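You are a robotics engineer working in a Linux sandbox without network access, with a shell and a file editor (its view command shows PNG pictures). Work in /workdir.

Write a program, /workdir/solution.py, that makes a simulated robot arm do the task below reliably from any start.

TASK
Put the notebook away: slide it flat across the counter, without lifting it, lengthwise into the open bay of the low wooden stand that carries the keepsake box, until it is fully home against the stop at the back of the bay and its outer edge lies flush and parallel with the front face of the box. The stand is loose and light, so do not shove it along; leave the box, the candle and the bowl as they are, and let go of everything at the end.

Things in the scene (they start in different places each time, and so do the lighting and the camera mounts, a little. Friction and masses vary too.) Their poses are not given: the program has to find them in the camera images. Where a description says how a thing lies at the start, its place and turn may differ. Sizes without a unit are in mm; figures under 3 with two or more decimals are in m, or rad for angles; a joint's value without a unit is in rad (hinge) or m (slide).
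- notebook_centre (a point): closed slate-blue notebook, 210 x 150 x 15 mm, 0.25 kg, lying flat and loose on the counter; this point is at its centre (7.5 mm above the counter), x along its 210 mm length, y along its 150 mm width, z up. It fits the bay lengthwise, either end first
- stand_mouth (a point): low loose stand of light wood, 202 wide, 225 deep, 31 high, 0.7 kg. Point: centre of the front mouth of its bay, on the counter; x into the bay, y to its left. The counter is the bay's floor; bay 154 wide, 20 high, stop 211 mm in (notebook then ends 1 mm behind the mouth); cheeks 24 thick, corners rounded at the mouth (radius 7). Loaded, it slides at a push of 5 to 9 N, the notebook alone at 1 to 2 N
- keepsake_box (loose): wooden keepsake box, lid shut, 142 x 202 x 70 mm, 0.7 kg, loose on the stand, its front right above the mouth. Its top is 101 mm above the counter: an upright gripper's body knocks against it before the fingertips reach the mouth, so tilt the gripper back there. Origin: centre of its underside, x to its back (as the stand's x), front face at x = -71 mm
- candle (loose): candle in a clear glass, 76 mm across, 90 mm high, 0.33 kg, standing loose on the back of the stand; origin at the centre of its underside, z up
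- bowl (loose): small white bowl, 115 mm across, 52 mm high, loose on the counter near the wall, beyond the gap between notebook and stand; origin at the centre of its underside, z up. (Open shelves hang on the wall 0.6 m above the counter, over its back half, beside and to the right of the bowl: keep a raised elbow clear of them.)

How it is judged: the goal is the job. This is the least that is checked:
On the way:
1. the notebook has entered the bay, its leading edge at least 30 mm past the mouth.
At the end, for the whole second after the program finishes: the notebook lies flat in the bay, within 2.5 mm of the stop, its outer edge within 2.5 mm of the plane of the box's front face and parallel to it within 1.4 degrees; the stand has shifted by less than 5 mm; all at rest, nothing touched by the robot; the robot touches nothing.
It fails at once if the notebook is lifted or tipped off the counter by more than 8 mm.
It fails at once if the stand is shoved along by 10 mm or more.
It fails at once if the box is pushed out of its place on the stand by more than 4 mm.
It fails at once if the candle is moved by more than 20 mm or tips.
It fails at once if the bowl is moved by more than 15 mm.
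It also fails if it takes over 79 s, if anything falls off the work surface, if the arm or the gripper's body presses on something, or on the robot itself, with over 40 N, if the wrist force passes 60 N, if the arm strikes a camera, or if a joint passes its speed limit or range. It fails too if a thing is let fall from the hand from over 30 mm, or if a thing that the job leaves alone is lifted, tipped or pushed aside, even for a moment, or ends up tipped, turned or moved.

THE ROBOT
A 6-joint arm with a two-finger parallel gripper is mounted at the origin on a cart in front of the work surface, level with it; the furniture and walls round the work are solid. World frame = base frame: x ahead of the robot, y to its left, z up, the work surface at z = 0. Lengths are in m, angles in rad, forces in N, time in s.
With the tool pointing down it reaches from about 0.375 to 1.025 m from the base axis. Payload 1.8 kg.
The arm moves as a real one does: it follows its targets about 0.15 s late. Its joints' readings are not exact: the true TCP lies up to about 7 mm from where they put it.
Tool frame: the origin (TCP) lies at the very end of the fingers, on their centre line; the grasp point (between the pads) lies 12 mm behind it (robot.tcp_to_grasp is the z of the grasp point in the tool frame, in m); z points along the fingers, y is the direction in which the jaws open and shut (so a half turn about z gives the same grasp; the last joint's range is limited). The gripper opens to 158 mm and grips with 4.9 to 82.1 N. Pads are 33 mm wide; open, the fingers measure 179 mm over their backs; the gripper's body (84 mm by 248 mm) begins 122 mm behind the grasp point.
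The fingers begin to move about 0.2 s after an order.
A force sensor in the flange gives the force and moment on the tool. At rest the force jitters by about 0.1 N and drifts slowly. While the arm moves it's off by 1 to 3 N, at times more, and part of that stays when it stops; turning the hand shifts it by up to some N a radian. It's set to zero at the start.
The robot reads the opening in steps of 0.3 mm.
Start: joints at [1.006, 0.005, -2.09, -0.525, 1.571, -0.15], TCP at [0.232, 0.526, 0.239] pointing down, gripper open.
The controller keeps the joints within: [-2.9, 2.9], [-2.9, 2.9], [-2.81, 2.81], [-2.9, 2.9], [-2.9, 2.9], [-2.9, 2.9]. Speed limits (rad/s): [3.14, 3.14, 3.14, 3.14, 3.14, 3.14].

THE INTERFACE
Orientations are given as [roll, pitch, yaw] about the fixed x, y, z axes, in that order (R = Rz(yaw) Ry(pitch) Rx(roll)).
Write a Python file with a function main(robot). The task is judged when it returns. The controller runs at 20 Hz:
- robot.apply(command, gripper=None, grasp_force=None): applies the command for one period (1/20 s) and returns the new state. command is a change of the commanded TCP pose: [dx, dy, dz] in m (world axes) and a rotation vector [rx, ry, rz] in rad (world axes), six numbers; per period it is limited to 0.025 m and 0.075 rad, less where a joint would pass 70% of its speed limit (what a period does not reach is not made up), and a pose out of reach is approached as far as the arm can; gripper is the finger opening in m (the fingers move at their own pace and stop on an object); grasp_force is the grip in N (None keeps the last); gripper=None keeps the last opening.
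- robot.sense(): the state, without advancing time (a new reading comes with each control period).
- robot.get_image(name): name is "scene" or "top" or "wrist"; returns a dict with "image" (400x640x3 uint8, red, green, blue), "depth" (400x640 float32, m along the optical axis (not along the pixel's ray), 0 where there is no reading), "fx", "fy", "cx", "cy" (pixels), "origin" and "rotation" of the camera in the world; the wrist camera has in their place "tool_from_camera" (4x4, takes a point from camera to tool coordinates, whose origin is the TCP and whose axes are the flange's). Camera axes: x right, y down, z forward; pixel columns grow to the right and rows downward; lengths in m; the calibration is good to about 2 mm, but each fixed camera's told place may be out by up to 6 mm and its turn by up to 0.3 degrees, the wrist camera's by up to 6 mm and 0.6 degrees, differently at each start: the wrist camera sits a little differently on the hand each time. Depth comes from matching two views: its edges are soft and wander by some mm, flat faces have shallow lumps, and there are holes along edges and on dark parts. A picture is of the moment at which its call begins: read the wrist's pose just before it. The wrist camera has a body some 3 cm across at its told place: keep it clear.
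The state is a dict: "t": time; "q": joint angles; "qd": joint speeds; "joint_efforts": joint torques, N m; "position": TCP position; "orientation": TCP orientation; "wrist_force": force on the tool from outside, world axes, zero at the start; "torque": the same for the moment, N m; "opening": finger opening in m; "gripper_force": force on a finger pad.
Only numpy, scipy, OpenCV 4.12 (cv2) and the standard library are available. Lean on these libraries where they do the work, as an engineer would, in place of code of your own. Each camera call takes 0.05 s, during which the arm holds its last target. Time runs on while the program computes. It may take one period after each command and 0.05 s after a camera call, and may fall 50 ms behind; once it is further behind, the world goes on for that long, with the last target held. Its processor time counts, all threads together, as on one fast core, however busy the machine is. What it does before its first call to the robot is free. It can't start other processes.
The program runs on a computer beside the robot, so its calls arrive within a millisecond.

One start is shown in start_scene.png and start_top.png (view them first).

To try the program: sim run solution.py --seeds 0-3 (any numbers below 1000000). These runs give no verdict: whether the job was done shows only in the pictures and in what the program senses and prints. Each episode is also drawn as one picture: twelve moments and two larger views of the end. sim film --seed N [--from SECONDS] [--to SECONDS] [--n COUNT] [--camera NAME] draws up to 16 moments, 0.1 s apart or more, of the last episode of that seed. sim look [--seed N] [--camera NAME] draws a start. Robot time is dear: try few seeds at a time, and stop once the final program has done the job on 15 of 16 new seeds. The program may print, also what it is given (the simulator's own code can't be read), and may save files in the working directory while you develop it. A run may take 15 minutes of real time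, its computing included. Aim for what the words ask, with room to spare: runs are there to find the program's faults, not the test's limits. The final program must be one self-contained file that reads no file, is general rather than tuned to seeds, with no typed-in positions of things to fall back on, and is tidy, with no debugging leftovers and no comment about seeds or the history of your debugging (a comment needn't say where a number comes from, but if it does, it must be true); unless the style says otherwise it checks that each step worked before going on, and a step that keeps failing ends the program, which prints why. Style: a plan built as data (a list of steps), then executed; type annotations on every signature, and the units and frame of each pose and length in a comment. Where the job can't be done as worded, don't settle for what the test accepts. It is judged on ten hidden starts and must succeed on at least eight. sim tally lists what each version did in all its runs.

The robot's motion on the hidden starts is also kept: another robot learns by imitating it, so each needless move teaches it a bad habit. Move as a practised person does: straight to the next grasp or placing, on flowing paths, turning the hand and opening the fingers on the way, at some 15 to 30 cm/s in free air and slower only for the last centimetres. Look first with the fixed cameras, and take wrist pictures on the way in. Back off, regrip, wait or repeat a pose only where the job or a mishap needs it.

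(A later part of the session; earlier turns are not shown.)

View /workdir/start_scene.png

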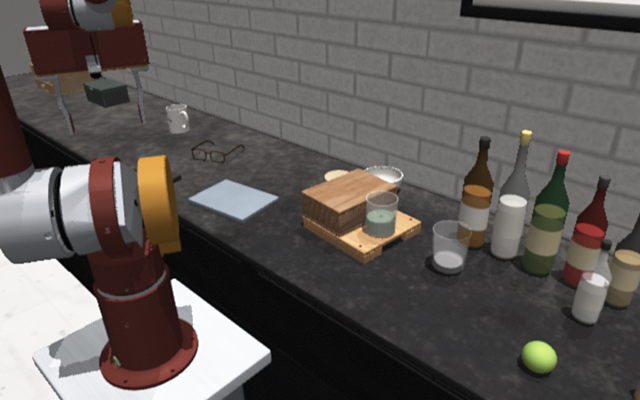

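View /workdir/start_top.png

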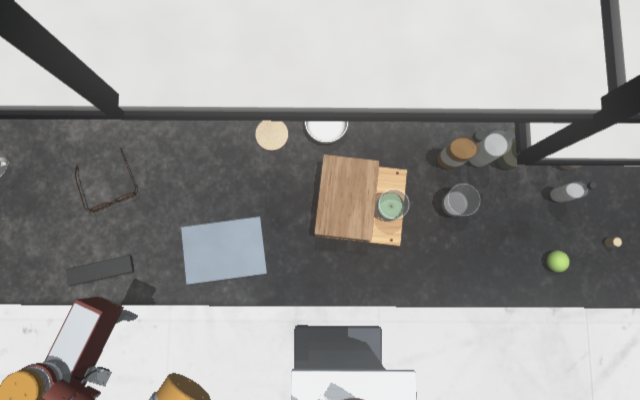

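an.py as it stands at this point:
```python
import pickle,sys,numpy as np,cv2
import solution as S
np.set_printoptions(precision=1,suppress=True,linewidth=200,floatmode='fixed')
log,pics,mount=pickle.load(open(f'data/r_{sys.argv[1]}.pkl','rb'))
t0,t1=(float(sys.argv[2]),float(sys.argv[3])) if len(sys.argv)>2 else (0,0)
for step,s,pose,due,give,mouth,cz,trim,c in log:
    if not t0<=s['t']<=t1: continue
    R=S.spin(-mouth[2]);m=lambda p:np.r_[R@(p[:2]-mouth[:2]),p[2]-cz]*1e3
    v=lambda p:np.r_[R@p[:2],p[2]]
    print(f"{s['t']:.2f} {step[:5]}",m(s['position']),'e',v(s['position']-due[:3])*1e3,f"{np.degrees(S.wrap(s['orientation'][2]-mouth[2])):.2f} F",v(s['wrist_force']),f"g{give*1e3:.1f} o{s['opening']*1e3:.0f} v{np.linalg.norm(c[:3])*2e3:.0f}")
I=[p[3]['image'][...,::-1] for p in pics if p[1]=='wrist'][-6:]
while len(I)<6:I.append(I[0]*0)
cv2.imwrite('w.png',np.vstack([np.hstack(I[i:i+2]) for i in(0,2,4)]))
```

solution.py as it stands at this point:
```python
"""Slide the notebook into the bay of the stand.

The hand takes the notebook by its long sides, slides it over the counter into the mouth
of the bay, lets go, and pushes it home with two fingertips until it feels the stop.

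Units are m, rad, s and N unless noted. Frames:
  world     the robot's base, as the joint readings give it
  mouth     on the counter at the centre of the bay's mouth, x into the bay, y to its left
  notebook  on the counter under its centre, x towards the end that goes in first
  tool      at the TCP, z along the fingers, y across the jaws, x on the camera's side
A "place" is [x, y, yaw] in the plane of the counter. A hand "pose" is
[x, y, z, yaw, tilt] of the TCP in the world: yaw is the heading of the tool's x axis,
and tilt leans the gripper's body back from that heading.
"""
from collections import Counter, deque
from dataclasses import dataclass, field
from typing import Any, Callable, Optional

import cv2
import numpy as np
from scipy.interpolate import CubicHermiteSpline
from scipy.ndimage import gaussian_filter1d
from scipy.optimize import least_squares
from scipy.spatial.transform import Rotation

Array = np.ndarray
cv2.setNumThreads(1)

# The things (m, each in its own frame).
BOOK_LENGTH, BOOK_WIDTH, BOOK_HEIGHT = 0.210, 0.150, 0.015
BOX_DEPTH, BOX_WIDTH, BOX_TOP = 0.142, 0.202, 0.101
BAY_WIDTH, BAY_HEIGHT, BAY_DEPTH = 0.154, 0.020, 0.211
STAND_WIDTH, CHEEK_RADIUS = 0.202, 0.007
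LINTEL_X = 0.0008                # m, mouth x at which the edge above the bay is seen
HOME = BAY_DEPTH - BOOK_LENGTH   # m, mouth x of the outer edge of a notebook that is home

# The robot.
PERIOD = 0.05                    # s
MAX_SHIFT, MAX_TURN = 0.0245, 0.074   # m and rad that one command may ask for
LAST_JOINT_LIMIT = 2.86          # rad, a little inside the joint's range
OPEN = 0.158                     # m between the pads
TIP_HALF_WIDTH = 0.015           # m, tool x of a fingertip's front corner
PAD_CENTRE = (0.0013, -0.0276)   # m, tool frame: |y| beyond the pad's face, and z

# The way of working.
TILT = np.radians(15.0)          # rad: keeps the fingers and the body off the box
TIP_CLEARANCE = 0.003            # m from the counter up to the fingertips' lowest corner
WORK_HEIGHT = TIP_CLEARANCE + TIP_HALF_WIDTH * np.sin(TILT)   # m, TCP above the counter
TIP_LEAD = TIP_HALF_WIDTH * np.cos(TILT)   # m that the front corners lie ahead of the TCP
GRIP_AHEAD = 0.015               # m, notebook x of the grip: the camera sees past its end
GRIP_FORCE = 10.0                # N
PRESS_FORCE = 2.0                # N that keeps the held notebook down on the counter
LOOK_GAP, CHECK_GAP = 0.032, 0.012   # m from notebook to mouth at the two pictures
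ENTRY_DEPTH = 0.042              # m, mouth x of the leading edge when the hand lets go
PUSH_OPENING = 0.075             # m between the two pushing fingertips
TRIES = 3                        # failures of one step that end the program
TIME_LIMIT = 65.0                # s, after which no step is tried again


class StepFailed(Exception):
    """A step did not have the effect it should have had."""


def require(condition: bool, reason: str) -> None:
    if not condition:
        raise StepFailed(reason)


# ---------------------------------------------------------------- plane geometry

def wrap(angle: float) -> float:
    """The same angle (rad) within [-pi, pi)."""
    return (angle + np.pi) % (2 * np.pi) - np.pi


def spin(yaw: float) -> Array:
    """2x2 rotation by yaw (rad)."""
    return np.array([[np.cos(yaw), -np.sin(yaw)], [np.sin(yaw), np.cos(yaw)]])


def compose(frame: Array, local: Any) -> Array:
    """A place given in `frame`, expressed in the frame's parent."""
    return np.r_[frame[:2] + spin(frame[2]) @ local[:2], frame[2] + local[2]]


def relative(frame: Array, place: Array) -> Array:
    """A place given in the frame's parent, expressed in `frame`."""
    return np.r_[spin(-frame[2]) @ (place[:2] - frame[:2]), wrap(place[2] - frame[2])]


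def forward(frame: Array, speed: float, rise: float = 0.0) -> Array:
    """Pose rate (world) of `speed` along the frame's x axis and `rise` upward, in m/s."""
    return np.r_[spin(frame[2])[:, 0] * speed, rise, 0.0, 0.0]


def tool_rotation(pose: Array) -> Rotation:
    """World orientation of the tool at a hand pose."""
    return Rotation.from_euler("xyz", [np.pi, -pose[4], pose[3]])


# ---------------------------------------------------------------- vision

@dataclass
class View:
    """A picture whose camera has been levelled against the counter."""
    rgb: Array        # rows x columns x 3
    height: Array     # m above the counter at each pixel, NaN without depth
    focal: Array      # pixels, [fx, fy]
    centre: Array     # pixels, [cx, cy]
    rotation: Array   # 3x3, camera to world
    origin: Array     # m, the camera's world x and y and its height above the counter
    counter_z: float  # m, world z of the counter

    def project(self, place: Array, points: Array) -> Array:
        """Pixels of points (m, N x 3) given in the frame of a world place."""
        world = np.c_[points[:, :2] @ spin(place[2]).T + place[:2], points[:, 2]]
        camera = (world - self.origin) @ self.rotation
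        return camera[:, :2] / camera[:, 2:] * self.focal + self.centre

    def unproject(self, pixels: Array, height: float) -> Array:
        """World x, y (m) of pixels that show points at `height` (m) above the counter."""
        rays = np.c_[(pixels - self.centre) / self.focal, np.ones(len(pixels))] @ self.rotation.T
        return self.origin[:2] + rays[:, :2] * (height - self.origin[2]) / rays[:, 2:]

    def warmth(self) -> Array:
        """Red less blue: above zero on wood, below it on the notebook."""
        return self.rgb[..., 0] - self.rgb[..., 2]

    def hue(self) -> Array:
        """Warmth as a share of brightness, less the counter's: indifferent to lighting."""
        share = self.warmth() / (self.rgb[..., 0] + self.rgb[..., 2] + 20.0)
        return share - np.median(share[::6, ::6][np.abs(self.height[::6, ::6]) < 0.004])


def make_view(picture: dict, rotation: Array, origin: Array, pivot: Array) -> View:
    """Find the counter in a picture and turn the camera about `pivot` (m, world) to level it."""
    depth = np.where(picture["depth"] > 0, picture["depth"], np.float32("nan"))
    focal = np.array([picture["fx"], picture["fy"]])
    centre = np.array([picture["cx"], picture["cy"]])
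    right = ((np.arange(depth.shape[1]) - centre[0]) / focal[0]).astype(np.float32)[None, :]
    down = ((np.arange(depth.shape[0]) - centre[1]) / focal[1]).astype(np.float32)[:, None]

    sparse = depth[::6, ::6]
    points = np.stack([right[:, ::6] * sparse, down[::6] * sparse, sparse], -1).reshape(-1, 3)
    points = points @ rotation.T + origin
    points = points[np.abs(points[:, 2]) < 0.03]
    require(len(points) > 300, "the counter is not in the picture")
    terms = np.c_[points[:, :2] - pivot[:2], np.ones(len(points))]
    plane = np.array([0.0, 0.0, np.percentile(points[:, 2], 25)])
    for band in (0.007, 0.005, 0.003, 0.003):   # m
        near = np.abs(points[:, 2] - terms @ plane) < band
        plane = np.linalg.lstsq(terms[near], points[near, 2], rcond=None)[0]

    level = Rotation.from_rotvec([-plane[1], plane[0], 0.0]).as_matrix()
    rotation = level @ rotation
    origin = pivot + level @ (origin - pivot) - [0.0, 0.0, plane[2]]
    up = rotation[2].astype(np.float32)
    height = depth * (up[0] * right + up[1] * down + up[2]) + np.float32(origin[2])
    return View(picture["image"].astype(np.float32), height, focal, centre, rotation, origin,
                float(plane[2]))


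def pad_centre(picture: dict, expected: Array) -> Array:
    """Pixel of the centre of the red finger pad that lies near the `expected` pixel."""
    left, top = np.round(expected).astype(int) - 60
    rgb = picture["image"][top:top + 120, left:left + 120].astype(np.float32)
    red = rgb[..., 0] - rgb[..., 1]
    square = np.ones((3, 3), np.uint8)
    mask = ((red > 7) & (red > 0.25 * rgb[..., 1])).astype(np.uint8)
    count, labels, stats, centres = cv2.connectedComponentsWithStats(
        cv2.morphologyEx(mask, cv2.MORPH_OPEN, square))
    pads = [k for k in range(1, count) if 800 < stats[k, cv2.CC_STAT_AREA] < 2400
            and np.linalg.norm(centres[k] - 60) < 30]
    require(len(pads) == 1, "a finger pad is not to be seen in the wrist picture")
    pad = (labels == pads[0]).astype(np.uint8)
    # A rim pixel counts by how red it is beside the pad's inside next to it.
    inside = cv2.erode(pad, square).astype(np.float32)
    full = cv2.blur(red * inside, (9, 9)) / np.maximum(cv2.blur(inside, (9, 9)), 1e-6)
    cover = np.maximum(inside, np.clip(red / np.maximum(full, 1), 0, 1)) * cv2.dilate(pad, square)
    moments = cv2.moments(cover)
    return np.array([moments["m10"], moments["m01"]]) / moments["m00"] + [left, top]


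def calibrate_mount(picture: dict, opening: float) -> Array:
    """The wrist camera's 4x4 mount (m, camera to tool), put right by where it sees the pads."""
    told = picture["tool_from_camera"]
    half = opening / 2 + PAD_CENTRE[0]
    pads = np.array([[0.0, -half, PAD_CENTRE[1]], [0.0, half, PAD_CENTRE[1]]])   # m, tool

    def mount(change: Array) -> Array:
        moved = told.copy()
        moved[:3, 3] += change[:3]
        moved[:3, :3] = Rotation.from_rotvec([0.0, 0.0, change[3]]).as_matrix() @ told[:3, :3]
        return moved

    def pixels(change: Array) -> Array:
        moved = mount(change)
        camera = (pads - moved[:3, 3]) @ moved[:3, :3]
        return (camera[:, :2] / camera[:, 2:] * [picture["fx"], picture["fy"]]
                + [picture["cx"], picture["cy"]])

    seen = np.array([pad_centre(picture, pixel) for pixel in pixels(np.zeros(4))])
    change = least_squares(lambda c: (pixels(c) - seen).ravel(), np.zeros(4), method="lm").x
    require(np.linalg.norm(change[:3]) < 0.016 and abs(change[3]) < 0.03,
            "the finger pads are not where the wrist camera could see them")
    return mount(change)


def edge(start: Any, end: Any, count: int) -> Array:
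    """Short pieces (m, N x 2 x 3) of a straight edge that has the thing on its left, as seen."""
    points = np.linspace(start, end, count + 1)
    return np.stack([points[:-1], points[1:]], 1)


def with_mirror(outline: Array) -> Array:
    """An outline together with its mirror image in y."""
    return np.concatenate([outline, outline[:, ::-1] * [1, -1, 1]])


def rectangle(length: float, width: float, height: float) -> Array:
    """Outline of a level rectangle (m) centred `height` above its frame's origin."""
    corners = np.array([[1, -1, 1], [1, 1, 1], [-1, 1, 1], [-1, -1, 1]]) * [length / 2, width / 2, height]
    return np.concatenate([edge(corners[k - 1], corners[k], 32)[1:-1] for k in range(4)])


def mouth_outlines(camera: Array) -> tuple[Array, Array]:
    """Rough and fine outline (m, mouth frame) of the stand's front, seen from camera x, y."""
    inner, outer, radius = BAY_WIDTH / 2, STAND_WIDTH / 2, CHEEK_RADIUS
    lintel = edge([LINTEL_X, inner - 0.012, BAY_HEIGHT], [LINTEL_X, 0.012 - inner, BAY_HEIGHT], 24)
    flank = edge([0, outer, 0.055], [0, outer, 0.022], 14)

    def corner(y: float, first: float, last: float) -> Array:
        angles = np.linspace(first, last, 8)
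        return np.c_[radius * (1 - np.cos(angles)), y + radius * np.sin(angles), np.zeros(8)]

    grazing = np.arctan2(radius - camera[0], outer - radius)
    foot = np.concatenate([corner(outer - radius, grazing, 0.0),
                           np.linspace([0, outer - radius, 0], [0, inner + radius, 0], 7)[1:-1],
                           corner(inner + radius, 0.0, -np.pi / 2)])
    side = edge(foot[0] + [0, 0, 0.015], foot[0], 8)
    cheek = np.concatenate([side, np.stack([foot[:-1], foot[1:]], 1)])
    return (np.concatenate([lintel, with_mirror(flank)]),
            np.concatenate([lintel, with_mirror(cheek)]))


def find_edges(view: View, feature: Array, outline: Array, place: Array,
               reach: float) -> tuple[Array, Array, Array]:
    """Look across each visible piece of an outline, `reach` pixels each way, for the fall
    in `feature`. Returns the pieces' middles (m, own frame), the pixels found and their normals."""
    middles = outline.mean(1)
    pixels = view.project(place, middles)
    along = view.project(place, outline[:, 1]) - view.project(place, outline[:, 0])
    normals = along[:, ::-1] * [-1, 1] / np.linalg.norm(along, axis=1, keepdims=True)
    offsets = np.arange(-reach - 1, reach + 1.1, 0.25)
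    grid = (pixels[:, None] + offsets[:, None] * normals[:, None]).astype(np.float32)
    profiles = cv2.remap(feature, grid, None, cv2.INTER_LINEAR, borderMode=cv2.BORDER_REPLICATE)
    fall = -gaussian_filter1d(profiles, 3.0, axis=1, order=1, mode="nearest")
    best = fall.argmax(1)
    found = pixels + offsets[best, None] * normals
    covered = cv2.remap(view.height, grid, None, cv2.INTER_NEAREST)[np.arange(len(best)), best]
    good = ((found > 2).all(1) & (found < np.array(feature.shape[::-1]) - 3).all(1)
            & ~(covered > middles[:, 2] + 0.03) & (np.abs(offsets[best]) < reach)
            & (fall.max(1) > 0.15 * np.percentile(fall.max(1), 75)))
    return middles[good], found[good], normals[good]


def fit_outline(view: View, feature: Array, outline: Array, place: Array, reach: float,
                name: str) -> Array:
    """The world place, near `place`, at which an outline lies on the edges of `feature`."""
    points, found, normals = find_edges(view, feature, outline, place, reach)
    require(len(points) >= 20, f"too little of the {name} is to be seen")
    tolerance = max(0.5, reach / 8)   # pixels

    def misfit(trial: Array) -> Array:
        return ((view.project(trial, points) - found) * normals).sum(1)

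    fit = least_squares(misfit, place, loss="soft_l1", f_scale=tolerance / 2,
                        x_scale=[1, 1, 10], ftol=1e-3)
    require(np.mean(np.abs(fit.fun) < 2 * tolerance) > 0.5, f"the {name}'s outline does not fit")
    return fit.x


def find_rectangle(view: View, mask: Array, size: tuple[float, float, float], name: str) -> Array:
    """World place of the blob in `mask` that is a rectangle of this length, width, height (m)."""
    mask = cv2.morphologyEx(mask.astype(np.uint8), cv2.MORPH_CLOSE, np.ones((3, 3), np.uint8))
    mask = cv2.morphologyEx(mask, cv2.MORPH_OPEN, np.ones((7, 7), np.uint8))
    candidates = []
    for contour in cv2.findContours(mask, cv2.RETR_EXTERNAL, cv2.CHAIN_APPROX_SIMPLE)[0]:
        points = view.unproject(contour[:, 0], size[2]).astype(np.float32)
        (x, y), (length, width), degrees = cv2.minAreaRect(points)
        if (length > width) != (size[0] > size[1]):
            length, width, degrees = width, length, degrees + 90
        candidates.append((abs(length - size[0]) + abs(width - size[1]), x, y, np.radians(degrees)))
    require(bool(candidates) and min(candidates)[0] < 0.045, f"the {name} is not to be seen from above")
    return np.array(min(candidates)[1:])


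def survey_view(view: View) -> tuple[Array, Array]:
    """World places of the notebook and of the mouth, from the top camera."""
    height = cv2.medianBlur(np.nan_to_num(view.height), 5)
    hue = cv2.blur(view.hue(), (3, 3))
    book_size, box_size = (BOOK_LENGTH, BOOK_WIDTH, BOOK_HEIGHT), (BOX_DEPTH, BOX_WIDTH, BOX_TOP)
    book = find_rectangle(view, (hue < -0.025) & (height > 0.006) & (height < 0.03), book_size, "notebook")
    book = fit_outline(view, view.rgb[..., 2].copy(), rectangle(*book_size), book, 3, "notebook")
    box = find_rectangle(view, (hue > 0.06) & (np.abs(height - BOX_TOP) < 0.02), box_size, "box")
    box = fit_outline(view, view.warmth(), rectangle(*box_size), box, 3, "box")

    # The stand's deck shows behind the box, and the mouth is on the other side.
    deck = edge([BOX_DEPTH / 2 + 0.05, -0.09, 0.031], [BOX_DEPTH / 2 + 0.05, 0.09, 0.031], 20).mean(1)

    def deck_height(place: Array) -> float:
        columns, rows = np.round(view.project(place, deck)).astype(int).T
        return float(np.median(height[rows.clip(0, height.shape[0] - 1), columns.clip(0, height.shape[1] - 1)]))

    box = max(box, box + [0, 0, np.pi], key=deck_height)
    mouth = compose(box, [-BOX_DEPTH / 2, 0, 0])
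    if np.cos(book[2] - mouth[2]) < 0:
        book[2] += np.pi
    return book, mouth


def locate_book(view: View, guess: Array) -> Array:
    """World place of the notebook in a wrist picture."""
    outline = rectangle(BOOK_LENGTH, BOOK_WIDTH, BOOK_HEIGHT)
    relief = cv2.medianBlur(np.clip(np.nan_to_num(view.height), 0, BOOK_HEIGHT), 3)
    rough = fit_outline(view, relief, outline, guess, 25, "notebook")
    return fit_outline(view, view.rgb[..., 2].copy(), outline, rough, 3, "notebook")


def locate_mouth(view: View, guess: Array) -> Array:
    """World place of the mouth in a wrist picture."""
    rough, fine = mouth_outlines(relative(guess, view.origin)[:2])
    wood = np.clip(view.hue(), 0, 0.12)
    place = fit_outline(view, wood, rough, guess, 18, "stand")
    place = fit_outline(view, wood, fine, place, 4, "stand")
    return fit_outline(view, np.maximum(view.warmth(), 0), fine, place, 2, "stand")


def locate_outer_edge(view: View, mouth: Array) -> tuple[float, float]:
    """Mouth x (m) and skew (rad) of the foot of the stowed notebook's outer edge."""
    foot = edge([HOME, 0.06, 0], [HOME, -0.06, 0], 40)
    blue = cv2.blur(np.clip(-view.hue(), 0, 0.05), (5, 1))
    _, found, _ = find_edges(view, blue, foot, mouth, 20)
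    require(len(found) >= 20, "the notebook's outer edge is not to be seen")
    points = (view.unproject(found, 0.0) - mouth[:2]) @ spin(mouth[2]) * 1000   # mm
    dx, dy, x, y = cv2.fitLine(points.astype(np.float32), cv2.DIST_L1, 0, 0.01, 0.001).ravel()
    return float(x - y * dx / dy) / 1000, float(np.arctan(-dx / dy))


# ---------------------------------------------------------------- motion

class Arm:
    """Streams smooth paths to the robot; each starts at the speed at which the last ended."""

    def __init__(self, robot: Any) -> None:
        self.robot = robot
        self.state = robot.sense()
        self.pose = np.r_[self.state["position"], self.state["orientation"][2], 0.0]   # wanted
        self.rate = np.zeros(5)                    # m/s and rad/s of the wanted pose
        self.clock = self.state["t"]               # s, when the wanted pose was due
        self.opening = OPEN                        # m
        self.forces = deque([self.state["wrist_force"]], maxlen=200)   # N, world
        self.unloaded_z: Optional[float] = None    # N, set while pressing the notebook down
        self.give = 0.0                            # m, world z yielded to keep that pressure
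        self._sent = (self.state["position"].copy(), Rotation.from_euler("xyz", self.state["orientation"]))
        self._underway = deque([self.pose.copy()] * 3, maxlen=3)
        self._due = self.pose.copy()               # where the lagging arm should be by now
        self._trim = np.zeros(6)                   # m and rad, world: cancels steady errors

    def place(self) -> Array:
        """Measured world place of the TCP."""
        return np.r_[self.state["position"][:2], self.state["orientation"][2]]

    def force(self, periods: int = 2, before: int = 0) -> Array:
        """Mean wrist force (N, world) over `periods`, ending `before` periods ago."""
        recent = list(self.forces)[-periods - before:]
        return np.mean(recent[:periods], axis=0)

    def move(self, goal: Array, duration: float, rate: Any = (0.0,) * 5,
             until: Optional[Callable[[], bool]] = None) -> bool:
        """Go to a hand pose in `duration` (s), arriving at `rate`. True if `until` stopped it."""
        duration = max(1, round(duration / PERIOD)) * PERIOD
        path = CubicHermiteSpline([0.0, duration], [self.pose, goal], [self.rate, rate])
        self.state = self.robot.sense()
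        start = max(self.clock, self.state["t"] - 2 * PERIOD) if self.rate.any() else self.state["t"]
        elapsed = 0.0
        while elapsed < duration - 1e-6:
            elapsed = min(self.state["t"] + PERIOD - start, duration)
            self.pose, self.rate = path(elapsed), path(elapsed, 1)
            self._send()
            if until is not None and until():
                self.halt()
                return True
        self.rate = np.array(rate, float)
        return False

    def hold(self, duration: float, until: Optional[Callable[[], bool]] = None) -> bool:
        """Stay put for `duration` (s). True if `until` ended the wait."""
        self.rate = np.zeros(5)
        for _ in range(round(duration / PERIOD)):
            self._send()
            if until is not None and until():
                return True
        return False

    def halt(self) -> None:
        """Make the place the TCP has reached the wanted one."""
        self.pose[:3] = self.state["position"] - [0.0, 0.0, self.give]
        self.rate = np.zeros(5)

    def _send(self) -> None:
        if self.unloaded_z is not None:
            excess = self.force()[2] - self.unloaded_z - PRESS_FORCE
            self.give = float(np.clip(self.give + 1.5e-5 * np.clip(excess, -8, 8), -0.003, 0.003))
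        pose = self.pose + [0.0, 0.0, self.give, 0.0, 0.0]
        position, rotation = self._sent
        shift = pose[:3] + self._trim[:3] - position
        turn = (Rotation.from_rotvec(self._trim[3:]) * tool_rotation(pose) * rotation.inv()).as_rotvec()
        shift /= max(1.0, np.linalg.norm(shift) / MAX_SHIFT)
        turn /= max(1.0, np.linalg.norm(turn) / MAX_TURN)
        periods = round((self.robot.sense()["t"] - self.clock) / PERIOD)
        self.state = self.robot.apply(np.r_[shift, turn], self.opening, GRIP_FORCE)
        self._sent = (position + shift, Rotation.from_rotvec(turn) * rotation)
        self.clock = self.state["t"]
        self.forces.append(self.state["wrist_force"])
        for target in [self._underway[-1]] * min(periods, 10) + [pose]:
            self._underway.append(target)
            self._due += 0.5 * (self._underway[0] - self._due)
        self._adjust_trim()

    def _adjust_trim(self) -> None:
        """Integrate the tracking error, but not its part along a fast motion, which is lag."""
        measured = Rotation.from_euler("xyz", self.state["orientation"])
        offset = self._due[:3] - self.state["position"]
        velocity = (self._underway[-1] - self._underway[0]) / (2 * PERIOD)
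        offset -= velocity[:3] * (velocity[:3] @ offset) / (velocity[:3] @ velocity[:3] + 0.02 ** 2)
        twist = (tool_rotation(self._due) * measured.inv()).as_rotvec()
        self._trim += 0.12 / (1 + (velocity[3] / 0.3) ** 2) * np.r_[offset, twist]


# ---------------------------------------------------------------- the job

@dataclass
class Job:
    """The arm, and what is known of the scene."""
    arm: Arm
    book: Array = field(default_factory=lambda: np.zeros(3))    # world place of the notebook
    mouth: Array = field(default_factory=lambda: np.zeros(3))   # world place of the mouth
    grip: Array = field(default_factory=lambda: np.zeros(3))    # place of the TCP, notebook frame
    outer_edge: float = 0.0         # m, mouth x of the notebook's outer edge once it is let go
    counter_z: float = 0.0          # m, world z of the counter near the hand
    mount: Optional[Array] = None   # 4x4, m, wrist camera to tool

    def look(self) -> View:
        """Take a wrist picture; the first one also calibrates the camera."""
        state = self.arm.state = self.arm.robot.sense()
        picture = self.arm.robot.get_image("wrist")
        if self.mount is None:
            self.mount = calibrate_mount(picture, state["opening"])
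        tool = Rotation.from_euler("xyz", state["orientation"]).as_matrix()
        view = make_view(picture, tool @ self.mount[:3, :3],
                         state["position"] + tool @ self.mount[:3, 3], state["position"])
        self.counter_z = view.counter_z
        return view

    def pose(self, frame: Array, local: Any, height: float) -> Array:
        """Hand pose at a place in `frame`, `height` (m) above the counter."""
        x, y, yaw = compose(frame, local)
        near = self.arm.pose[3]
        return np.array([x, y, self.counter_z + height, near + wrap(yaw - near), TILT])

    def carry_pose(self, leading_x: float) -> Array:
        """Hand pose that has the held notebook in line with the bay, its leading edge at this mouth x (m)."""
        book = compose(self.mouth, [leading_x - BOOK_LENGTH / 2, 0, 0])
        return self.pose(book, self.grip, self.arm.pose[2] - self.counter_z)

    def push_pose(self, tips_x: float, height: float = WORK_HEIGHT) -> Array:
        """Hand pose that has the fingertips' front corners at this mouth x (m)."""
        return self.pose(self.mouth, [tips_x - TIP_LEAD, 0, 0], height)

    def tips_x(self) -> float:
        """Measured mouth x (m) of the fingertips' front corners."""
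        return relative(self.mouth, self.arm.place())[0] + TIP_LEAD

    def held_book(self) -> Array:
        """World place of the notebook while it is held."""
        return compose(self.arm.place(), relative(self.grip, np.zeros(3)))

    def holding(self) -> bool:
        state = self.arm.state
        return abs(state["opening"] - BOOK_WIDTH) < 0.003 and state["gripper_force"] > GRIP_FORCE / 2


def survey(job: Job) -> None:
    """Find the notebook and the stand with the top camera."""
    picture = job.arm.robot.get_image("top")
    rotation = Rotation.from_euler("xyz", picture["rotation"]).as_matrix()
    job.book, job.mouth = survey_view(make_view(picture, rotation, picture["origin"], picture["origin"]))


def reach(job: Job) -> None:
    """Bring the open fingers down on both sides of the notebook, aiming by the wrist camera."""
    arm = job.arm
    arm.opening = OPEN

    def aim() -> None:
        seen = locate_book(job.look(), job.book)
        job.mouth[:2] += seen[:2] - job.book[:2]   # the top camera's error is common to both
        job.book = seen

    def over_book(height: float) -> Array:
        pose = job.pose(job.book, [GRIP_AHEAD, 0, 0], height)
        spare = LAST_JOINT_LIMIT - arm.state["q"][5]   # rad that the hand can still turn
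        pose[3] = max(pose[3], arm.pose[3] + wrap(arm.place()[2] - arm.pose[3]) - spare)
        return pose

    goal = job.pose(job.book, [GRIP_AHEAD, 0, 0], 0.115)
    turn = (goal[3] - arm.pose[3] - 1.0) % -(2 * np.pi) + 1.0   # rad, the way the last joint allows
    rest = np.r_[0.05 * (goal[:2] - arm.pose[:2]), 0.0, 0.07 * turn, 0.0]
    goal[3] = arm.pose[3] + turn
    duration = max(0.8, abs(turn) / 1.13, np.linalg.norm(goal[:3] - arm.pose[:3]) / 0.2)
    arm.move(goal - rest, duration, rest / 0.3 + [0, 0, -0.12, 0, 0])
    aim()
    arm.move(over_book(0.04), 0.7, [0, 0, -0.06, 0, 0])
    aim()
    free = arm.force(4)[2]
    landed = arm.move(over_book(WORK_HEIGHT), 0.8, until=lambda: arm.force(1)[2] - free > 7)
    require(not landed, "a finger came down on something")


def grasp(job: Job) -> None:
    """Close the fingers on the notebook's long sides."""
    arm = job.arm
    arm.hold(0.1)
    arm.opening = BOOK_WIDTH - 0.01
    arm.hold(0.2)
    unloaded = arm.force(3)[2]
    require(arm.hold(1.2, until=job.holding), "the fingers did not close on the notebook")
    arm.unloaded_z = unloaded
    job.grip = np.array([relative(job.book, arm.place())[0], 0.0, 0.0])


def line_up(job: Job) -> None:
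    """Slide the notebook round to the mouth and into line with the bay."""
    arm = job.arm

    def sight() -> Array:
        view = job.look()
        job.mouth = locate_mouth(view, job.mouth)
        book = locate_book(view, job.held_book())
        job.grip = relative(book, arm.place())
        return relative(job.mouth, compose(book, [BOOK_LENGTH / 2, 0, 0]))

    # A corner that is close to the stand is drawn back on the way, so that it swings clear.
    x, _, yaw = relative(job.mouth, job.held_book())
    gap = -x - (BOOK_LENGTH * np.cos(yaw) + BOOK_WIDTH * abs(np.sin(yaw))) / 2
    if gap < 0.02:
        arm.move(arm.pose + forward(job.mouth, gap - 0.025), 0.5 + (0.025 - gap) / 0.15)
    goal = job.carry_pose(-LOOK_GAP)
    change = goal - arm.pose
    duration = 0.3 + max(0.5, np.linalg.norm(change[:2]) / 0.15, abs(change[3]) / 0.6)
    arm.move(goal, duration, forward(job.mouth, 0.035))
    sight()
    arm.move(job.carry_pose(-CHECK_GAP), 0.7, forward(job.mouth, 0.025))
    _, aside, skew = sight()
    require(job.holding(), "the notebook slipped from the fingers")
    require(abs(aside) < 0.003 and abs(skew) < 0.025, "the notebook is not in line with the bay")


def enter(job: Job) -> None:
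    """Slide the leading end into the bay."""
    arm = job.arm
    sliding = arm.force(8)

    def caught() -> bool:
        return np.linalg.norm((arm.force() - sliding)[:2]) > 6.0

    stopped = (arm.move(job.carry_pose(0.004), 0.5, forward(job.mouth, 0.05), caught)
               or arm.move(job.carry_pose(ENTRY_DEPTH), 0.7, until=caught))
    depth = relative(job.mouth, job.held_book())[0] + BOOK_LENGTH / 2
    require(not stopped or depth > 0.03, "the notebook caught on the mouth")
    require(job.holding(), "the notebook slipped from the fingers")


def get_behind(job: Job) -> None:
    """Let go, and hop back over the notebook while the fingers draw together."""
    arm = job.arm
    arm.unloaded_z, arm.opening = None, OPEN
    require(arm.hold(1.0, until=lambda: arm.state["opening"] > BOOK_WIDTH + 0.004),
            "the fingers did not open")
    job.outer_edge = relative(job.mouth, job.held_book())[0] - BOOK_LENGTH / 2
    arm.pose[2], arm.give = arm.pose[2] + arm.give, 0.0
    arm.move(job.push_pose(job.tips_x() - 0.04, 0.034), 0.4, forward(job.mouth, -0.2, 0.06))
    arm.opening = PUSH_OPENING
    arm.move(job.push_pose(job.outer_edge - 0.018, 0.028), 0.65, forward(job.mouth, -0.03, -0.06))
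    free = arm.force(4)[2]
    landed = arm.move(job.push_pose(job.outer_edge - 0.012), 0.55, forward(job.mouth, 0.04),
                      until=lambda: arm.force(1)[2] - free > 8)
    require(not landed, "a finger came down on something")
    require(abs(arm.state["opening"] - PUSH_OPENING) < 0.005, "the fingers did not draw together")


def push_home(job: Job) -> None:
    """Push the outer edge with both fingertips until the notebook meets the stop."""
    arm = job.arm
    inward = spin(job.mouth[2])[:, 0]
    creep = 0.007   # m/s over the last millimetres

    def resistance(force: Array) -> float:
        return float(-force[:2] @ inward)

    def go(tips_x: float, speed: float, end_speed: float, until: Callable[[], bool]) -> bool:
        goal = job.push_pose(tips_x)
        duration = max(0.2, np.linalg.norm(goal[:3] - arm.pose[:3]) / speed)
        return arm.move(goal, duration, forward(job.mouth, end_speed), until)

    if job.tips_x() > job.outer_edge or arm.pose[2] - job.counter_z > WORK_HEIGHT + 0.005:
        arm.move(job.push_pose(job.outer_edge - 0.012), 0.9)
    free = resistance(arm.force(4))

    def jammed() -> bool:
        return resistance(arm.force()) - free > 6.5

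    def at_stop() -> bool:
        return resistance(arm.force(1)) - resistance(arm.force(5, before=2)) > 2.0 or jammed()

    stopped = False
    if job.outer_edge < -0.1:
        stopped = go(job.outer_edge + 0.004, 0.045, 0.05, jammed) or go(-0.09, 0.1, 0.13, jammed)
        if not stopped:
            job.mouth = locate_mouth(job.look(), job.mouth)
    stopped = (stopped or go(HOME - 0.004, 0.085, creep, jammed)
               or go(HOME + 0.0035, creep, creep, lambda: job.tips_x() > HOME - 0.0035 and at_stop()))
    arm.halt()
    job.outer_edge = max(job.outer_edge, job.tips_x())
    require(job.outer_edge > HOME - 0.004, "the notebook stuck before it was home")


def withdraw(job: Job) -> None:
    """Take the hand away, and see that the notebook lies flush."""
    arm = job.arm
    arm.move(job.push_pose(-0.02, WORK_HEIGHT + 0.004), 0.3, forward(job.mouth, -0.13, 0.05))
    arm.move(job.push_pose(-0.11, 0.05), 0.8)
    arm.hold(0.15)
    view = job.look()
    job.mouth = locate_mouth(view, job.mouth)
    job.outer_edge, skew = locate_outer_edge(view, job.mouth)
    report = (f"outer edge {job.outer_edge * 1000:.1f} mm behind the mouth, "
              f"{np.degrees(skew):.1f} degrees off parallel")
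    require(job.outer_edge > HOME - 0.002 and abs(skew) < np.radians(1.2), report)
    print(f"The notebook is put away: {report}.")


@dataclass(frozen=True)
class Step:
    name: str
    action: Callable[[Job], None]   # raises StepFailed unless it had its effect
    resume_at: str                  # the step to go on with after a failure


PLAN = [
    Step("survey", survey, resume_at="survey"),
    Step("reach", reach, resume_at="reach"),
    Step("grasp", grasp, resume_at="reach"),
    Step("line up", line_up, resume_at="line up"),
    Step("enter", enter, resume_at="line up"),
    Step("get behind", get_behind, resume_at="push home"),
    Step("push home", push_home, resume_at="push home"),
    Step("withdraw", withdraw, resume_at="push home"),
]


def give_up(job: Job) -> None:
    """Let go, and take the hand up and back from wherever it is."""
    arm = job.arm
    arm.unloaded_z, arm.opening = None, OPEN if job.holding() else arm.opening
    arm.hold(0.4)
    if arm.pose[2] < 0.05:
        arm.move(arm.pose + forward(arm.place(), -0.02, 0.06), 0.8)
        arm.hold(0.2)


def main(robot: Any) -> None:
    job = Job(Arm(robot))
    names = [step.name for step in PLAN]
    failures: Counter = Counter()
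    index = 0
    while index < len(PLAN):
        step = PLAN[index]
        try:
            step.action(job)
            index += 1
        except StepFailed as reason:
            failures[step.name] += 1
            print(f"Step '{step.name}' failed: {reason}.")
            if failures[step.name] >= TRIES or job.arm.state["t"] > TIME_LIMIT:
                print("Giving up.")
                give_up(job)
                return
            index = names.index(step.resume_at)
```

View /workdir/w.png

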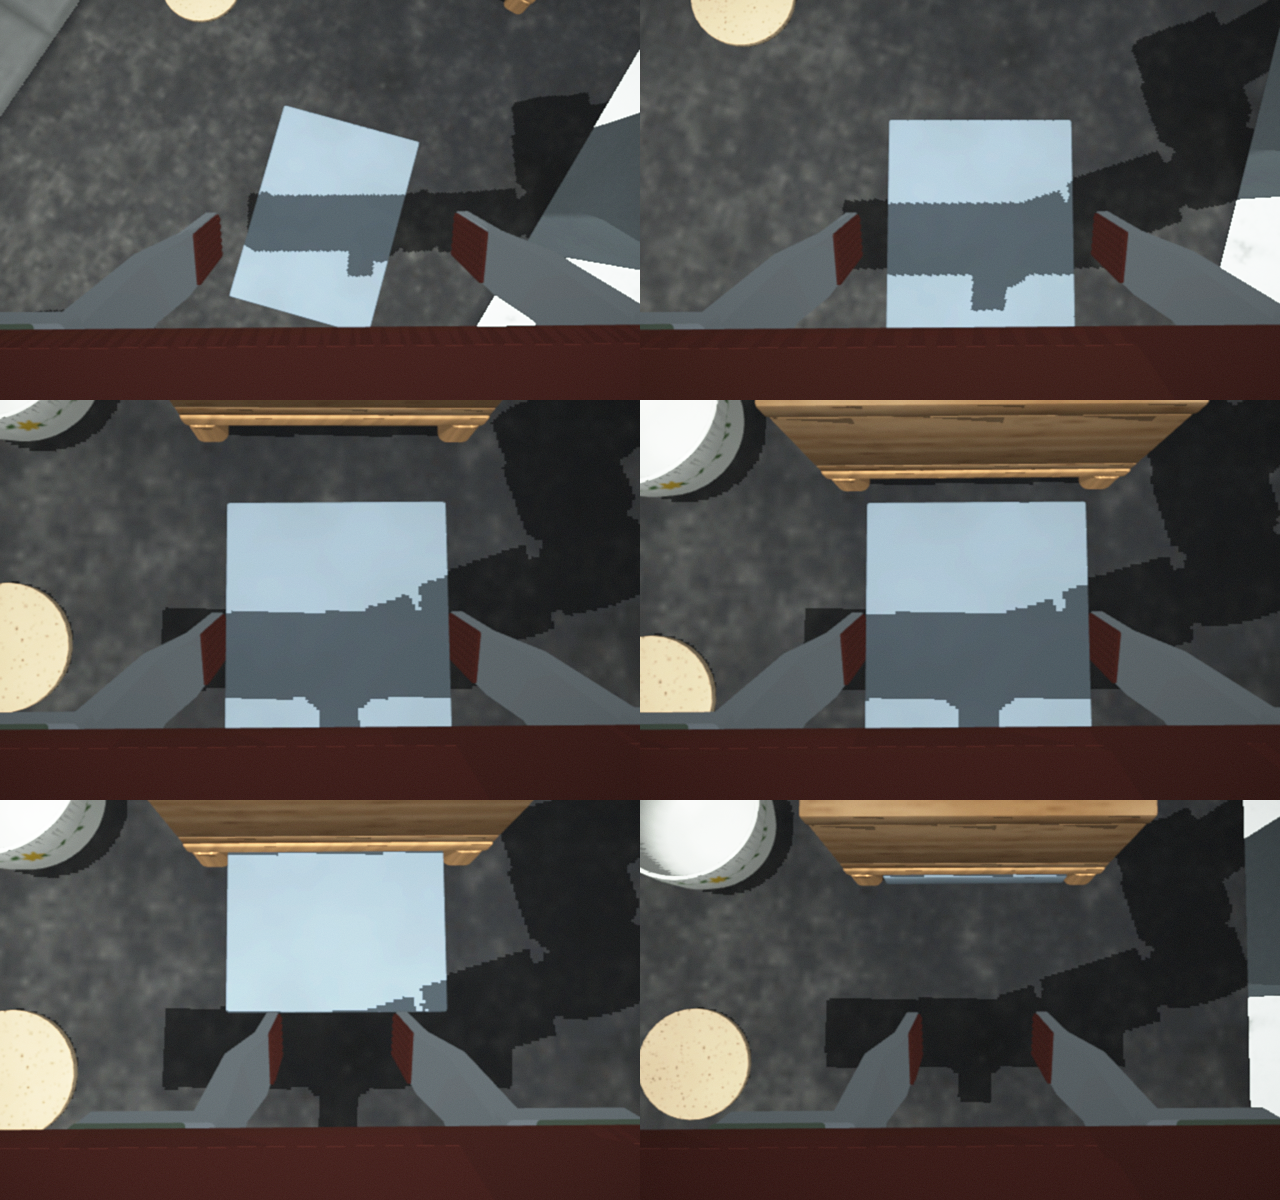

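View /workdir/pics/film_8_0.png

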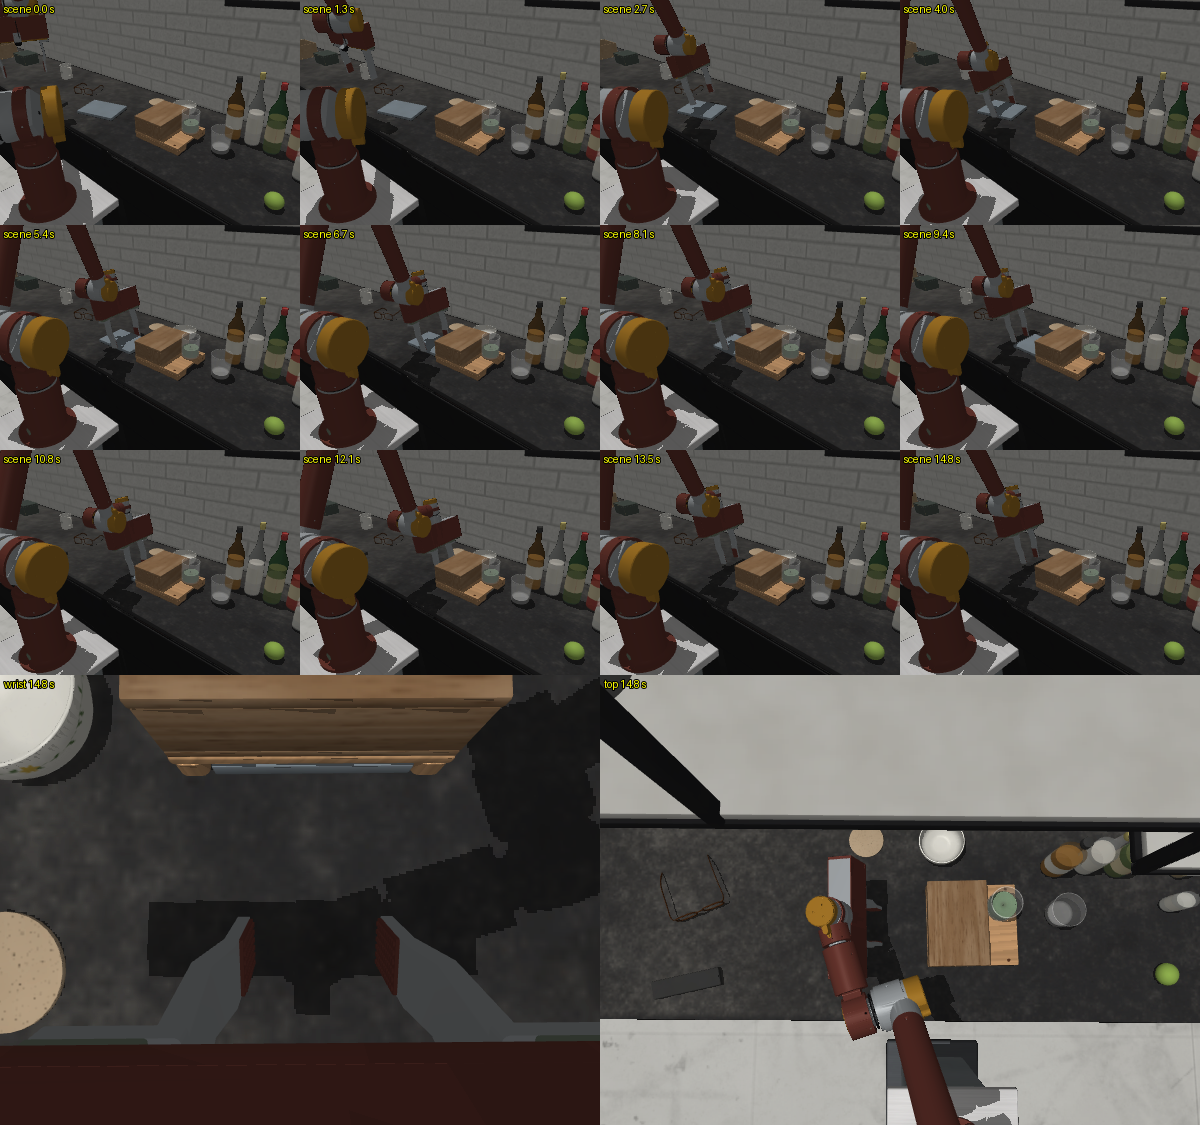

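```bash
cd /workdir; python3 -c "
import pickle,numpy as np
np.set_printoptions(precision=2,suppress=True,linewidth=200)
log,pics,mount=pickle.load(open('data/r_3f452d.pkl','rb'))
print(pics[0][2]['t'],pics[0][2]['position']*1e3,pics[0][2]['orientation']*1e3,pics[0][2]['q']*1e3)
for l in log[::8]: print(l[1]['t'],l[7]*1e3)
"
```

```text
0.0 [230.54 524.45 237.06] [-3140.52     6.81  1156.04] [ 1005.52     5.52 -2090.5   -518.32  1570.83  -150.51]
0.1 [0. 0. 0. 0. 0. 0.]
0.5 [-0.34 -0.47 -0.61  0.33 -0.2   0.12]
0.9 [-0.44 -0.59 -0.72 -0.15  0.19  0.66]
1.3 [-0.53 -0.67 -0.9  -0.44  0.62  1.13]
1.7 [-0.58 -0.7  -0.99 -0.44  0.89  1.58]
2.1 [-0.72 -0.82 -1.07 -0.54  1.34  2.07]
2.55 [-0.8  -1.29 -1.05  0.04  1.92  2.27]
3.0 [-1.4  -2.44 -0.98  3.58  2.57  1.03]
3.4 [-1.79 -2.44 -1.    5.72  2.04  0.3 ]
3.8 [-1.51 -1.75 -1.02  6.67  1.16  1.05]
4.2 [-1.67 -1.19 -1.44  6.71  1.31  2.46]
4.6 [-1.98 -1.28 -1.73  4.22  2.05 -0.17]
5.0 [-2.61 -1.42 -1.63  2.05  2.71 -2.93]
5.4 [-2.83 -1.51 -1.18  1.08  2.03 -3.39]
5.85 [-1.65 -1.85 -0.3   2.5  -0.74 -2.28]
6.3 [ 0.05 -1.6  -0.03  6.81 -4.1  -0.09]
6.7 [-0.87 -1.39 -1.19  8.1  -1.6   0.31]
7.1 [-1.16 -1.37 -1.41  7.29 -0.96  0.08]
7.5 [-1.23 -1.39 -1.42  5.79 -0.92  0.7 ]
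7.9 [-1.7  -1.5  -1.79  6.49  0.54  0.47]
8.3 [-0.7  -1.05 -2.4   9.14  0.04  4.07]
8.7 [-2.05 -1.35 -3.64  7.41  4.33  3.82]
9.1 [-0.51 -0.95 -3.21  8.42 -1.95  1.27]
9.5 [-1.16 -2.02 -1.95  6.09 -0.8  -1.49]
9.9 [-0.4  -2.05 -0.07  6.31 -3.15 -0.93]
10.3 [-1.1  -2.02 -1.13  6.39 -1.36  0.14]
10.75 [-1.5  -1.99 -1.65  6.62 -0.35  0.35]
11.15 [-1.42 -1.91 -1.6   6.7  -0.5   0.6 ]
11.55 [-1.32 -1.7  -1.53  6.79 -0.63  0.57]
11.95 [-1.19 -1.81 -1.46  6.67 -0.85  0.17]
12.35 [-1.13 -2.21 -1.38  4.8  -0.89 -0.23]
12.75 [-0.32 -1.83 -2.13  9.59 -1.33  3.67]
13.15 [-1.09 -1.75 -2.38  9.93  0.33  1.22]
```

```bash
cd /workdir; python3 - <<'E'
s=open('solution.py').read()
def rep(a,b):
    global s
    assert s.count(a)==1,a
    s=s.replace(a,b)
i=s.index("class Arm:");j=s.index("    def place(self)")
s=s[:i]+'''class Arm:
    """Streams smooth paths to the robot; each starts at the speed at which the last ended."""

    def __init__(self, robot: Any) -> None:
        self.robot = robot
        self.state = robot.sense()
        self.pose = np.r_[START_TCP, self.state["orientation"][2], 0.0]   # the wanted hand pose
        self.rate = np.zeros(5)                    # m/s and rad/s of the wanted pose
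        self.clock = self.state["t"]               # s, when the wanted pose was due
        self.opening = OPEN                        # m
        self.forces = deque([self.state["wrist_force"]], maxlen=20)   # N, world
        self.unloaded_z: Optional[float] = None    # N, set while pressing the notebook down
        self.sink = 0.0                            # m below the wanted pose, for that pressure
        self._sent = (self.pose[:3].copy(), tool_rotation(self.pose))   # the controller's target

'''+s[j:]
i=s.index("    def halt(");j=s.index("# ---------------------------------------------------------------- the job")
s=s[:i]+'''    def halt(self) -> None:
        """Make the position the TCP has reached the wanted one."""
        self.pose[:3] = self.state["position"] + [0.0, 0.0, self.sink]
        self.rate = np.zeros(5)

    def release(self) -> None:
        """Open the fingers and stop pressing down."""
        self.pose[2] -= self.sink
        self.opening, self.unloaded_z, self.sink = OPEN, None, 0.0

    def _send(self) -> None:
        if self.unloaded_z is not None and self.force()[2] - self.unloaded_z < PRESS_FORCE:
            self.sink = min(self.sink + SINK_SPEED * PERIOD, MAX_SINK)
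        position, rotation = self._sent
        shift = self.pose[:3] - [0.0, 0.0, self.sink] - position
        turn = (tool_rotation(self.pose) * rotation.inv()).as_rotvec()
        shift /= max(1.0, np.linalg.norm(shift) / MAX_SHIFT)
        turn /= max(1.0, np.linalg.norm(turn) / MAX_TURN)
        self.state = self.robot.apply(np.r_[shift, turn], self.opening, GRIP_FORCE)
        self._sent = (position + shift, Rotation.from_rotvec(turn) * rotation)
        self.clock = self.state["t"]
        self.forces.append(self.state["wrist_force"])


'''+s[j:]
rep("MAX_SHIFT, MAX_TURN =","START_TCP = (0.232, 0.526, 0.239)   # m, world: the controller's first target, tool down\nMAX_SHIFT, MAX_TURN =")
rep("TIP_HALF_WIDTH = 0.015  ","TIP_HALF_WIDTH = 0.0157 ")
rep("GRIP_FORCE = 10.0                # N","GRIP_HEIGHT = WORK_HEIGHT + 0.001   # m, TCP above the counter: leaves room to sink\nGRIP_FORCE = 8.0                 # N, light enough for the pads to slip when pressed down")
rep("PRESS_FORCE = 2.0                # N that keeps the held notebook down on the counter","PRESS_FORCE = 1.5                # N that keeps the held notebook down on the counter\nSINK_SPEED, MAX_SINK = 0.002, 0.003   # m/s and m by which the hand sinks to keep that force")
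rep("over_book(WORK_HEIGHT), 0.8","over_book(GRIP_HEIGHT), 0.8")
rep("    arm.unloaded_z, arm.opening = None, OPEN\n","    arm.release()\n")
rep("    arm.pose[2], arm.give = arm.pose[2] + arm.give, 0.0\n","")
rep("    arm.unloaded_z, arm.opening = None, OPEN if job.holding() else arm.opening\n","    if job.holding():\n        arm.release()\n")
rep("arm.force(5, before=2)","arm.force(8, before=3)")
rep("job.tips_x() - 0.04, 0.034), 0.4, forward(job.mouth, -0.2, 0.06)","job.tips_x() - 0.035, 0.034), 0.45, forward(job.mouth, -0.2, 0.04)")
open('solution.py','w').write(s)
w=open('wrap.txt').read().replace("a._due.copy(),a.give","a.pose.copy(),a.sink").replace("a._trim.copy()","0")
open('wrap.txt','w').write(w)
E
sed -i "s/,'e',v(s\['position'\]-due\[:3\])\*1e3/,'c',m(pose)/" an.py
cat solution.py wrap.txt > dev.py; sim run dev.py --seeds 3,17,20 || sim run dev.py --seeds 3
```

```text
seed 3: ran (15.5 s)
  peaks (forces smoothed over 0.04 s; joint_speed as a share of its limit): {'wrist_N': 8.88, 'joint_speed': 0.35}
  printed:
    0.00 survey: mouth [ 420.3   79.9 4984.2] cz 0.0 grip [0. 0. 0.] edge 0.0 q6 -0.15
    3.85 reach: mouth [ 413.9   81.9 4984.2] cz -2.8 grip [0. 0. 0.] edge 0.0 q6 1.80
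    4.25 grasp: mouth [ 413.9   81.9 4984.2] cz -2.8 grip [14.9  0.   0. ] edge 0.0 q6 1.80
    6.80 line up: mouth [ 412.7   79.3 4976.5] cz -1.4 grip [15.1  0.7 -3. ] edge 0.0 q6 1.74
    8.00 enter: mouth [ 412.7   79.3 4976.5] cz -1.4 grip [15.1  0.7 -3. ] edge 0.0 q6 1.61
    9.90 get behind: mouth [ 412.7   79.3 4976.5] cz -1.4 grip [15.1  0.7 -3. ] edge -167.7 q6 1.94
    12.85 push home: mouth [ 412.7   78.9 4977.6] cz -1.5 grip [15.1  0.7 -3. ] edge 0.6 q6 1.51
    The notebook is put away: outer edge 1.0 mm behind the mouth, -0.0 degrees off parallel.
    14.10 withdraw: mouth [ 412.8   79.  4977.8] cz -1.9 grip [15.1  0.7 -3. ] edge 1.0 q6 1.77
    file 9fffda
seed 17: ran (15.55 s)
  peaks (forces smoothed over 0.04 s; joint_speed as a share of its limit): {'wrist_N': 12.9, 'joint_speed': 0.38}
  printed:
    0.00 survey: mouth [ 484.4  112.5 4740.8] cz 0.0 grip [0. 0. 0.] edge 0.0 q6 -0.15
    4.45 reach: mouth [ 486.2  111.1 4740.8] cz -3.7 grip [0. 0. 0.] edge 0.0 q6 2.53
    4.85 grasp: mouth [ 486.2  111.1 4740.8] cz -3.7 grip [14.8  0.   0. ] edge 0.0 q6 2.53
    6.80 line up: mouth [ 484.9  109.1 4737.4] cz -3.2 grip [14.9  0.1  1.3] edge 0.0 q6 1.95
    8.00 enter: mouth [ 484.9  109.1 4737.4] cz -3.2 grip [14.9  0.1  1.3] edge 0.0 q6 1.86
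    9.90 get behind: mouth [ 484.9  109.1 4737.4] cz -3.2 grip [14.9  0.1  1.3] edge -170.5 q6 2.11
    12.90 push home: mouth [ 485.   108.9 4737.2] cz -3.2 grip [14.9  0.1  1.3] edge 0.6 q6 1.78
    The notebook is put away: outer edge 1.0 mm behind the mouth, 0.0 degrees off parallel.
    14.15 withdraw: mouth [ 485.2  108.9 4736.8] cz -3.5 grip [14.9  0.1  1.3] edge 1.0 q6 1.98
    file 0184aa
seed 20: ran (14.6 s)
  peaks (forces smoothed over 0.04 s; joint_speed as a share of its limit): {'wrist_N': 8.53, 'joint_speed': 0.37}
  printed:
    0.00 survey: mouth [ 458.   134.5 4675.8] cz 0.0 grip [0. 0. 0.] edge 0.0 q6 -0.15
    3.80 reach: mouth [ 457.5  137.5 4675.8] cz -3.9 grip [0. 0. 0.] edge 0.0 q6 1.86
    4.20 grasp: mouth [ 457.5  137.5 4675.8] cz -3.9 grip [14.9  0.   0. ] edge 0.0 q6 1.86
    5.75 line up: mouth [ 455.6  135.7 4666. ] cz -3.1 grip [15.  -0.  -3.4] edge 0.0 q6 2.09
    6.95 enter: mouth [ 455.6  135.7 4666. ] cz -3.1 grip [15.  -0.  -3.4] edge 0.0 q6 2.00
    8.85 get behind: mouth [ 455.6  135.7 4666. ] cz -3.1 grip [15.  -0.  -3.4] edge -171.7 q6 2.23
    11.95 push home: mouth [ 455.2  135.4 4669.1] cz -3.2 grip [15.  -0.  -3.4] edge 0.8 q6 1.92
    The notebook is put away: outer edge 1.2 mm behind the mouth, -0.0 degrees off parallel.
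    13.20 withdraw: mouth [ 455.2  135.5 4669.4] cz -3.6 grip [15.  -0.  -3.4] edge 1.2 q6 2.11
    file 3368ac
seed 3 drawn, picture: /workdir/pics/film_11_3.png
seed 17 drawn, picture: /workdir/pics/film_11_17.png
seed 20 drawn, picture: /workdir/pics/film_11_20.png
3 run
```

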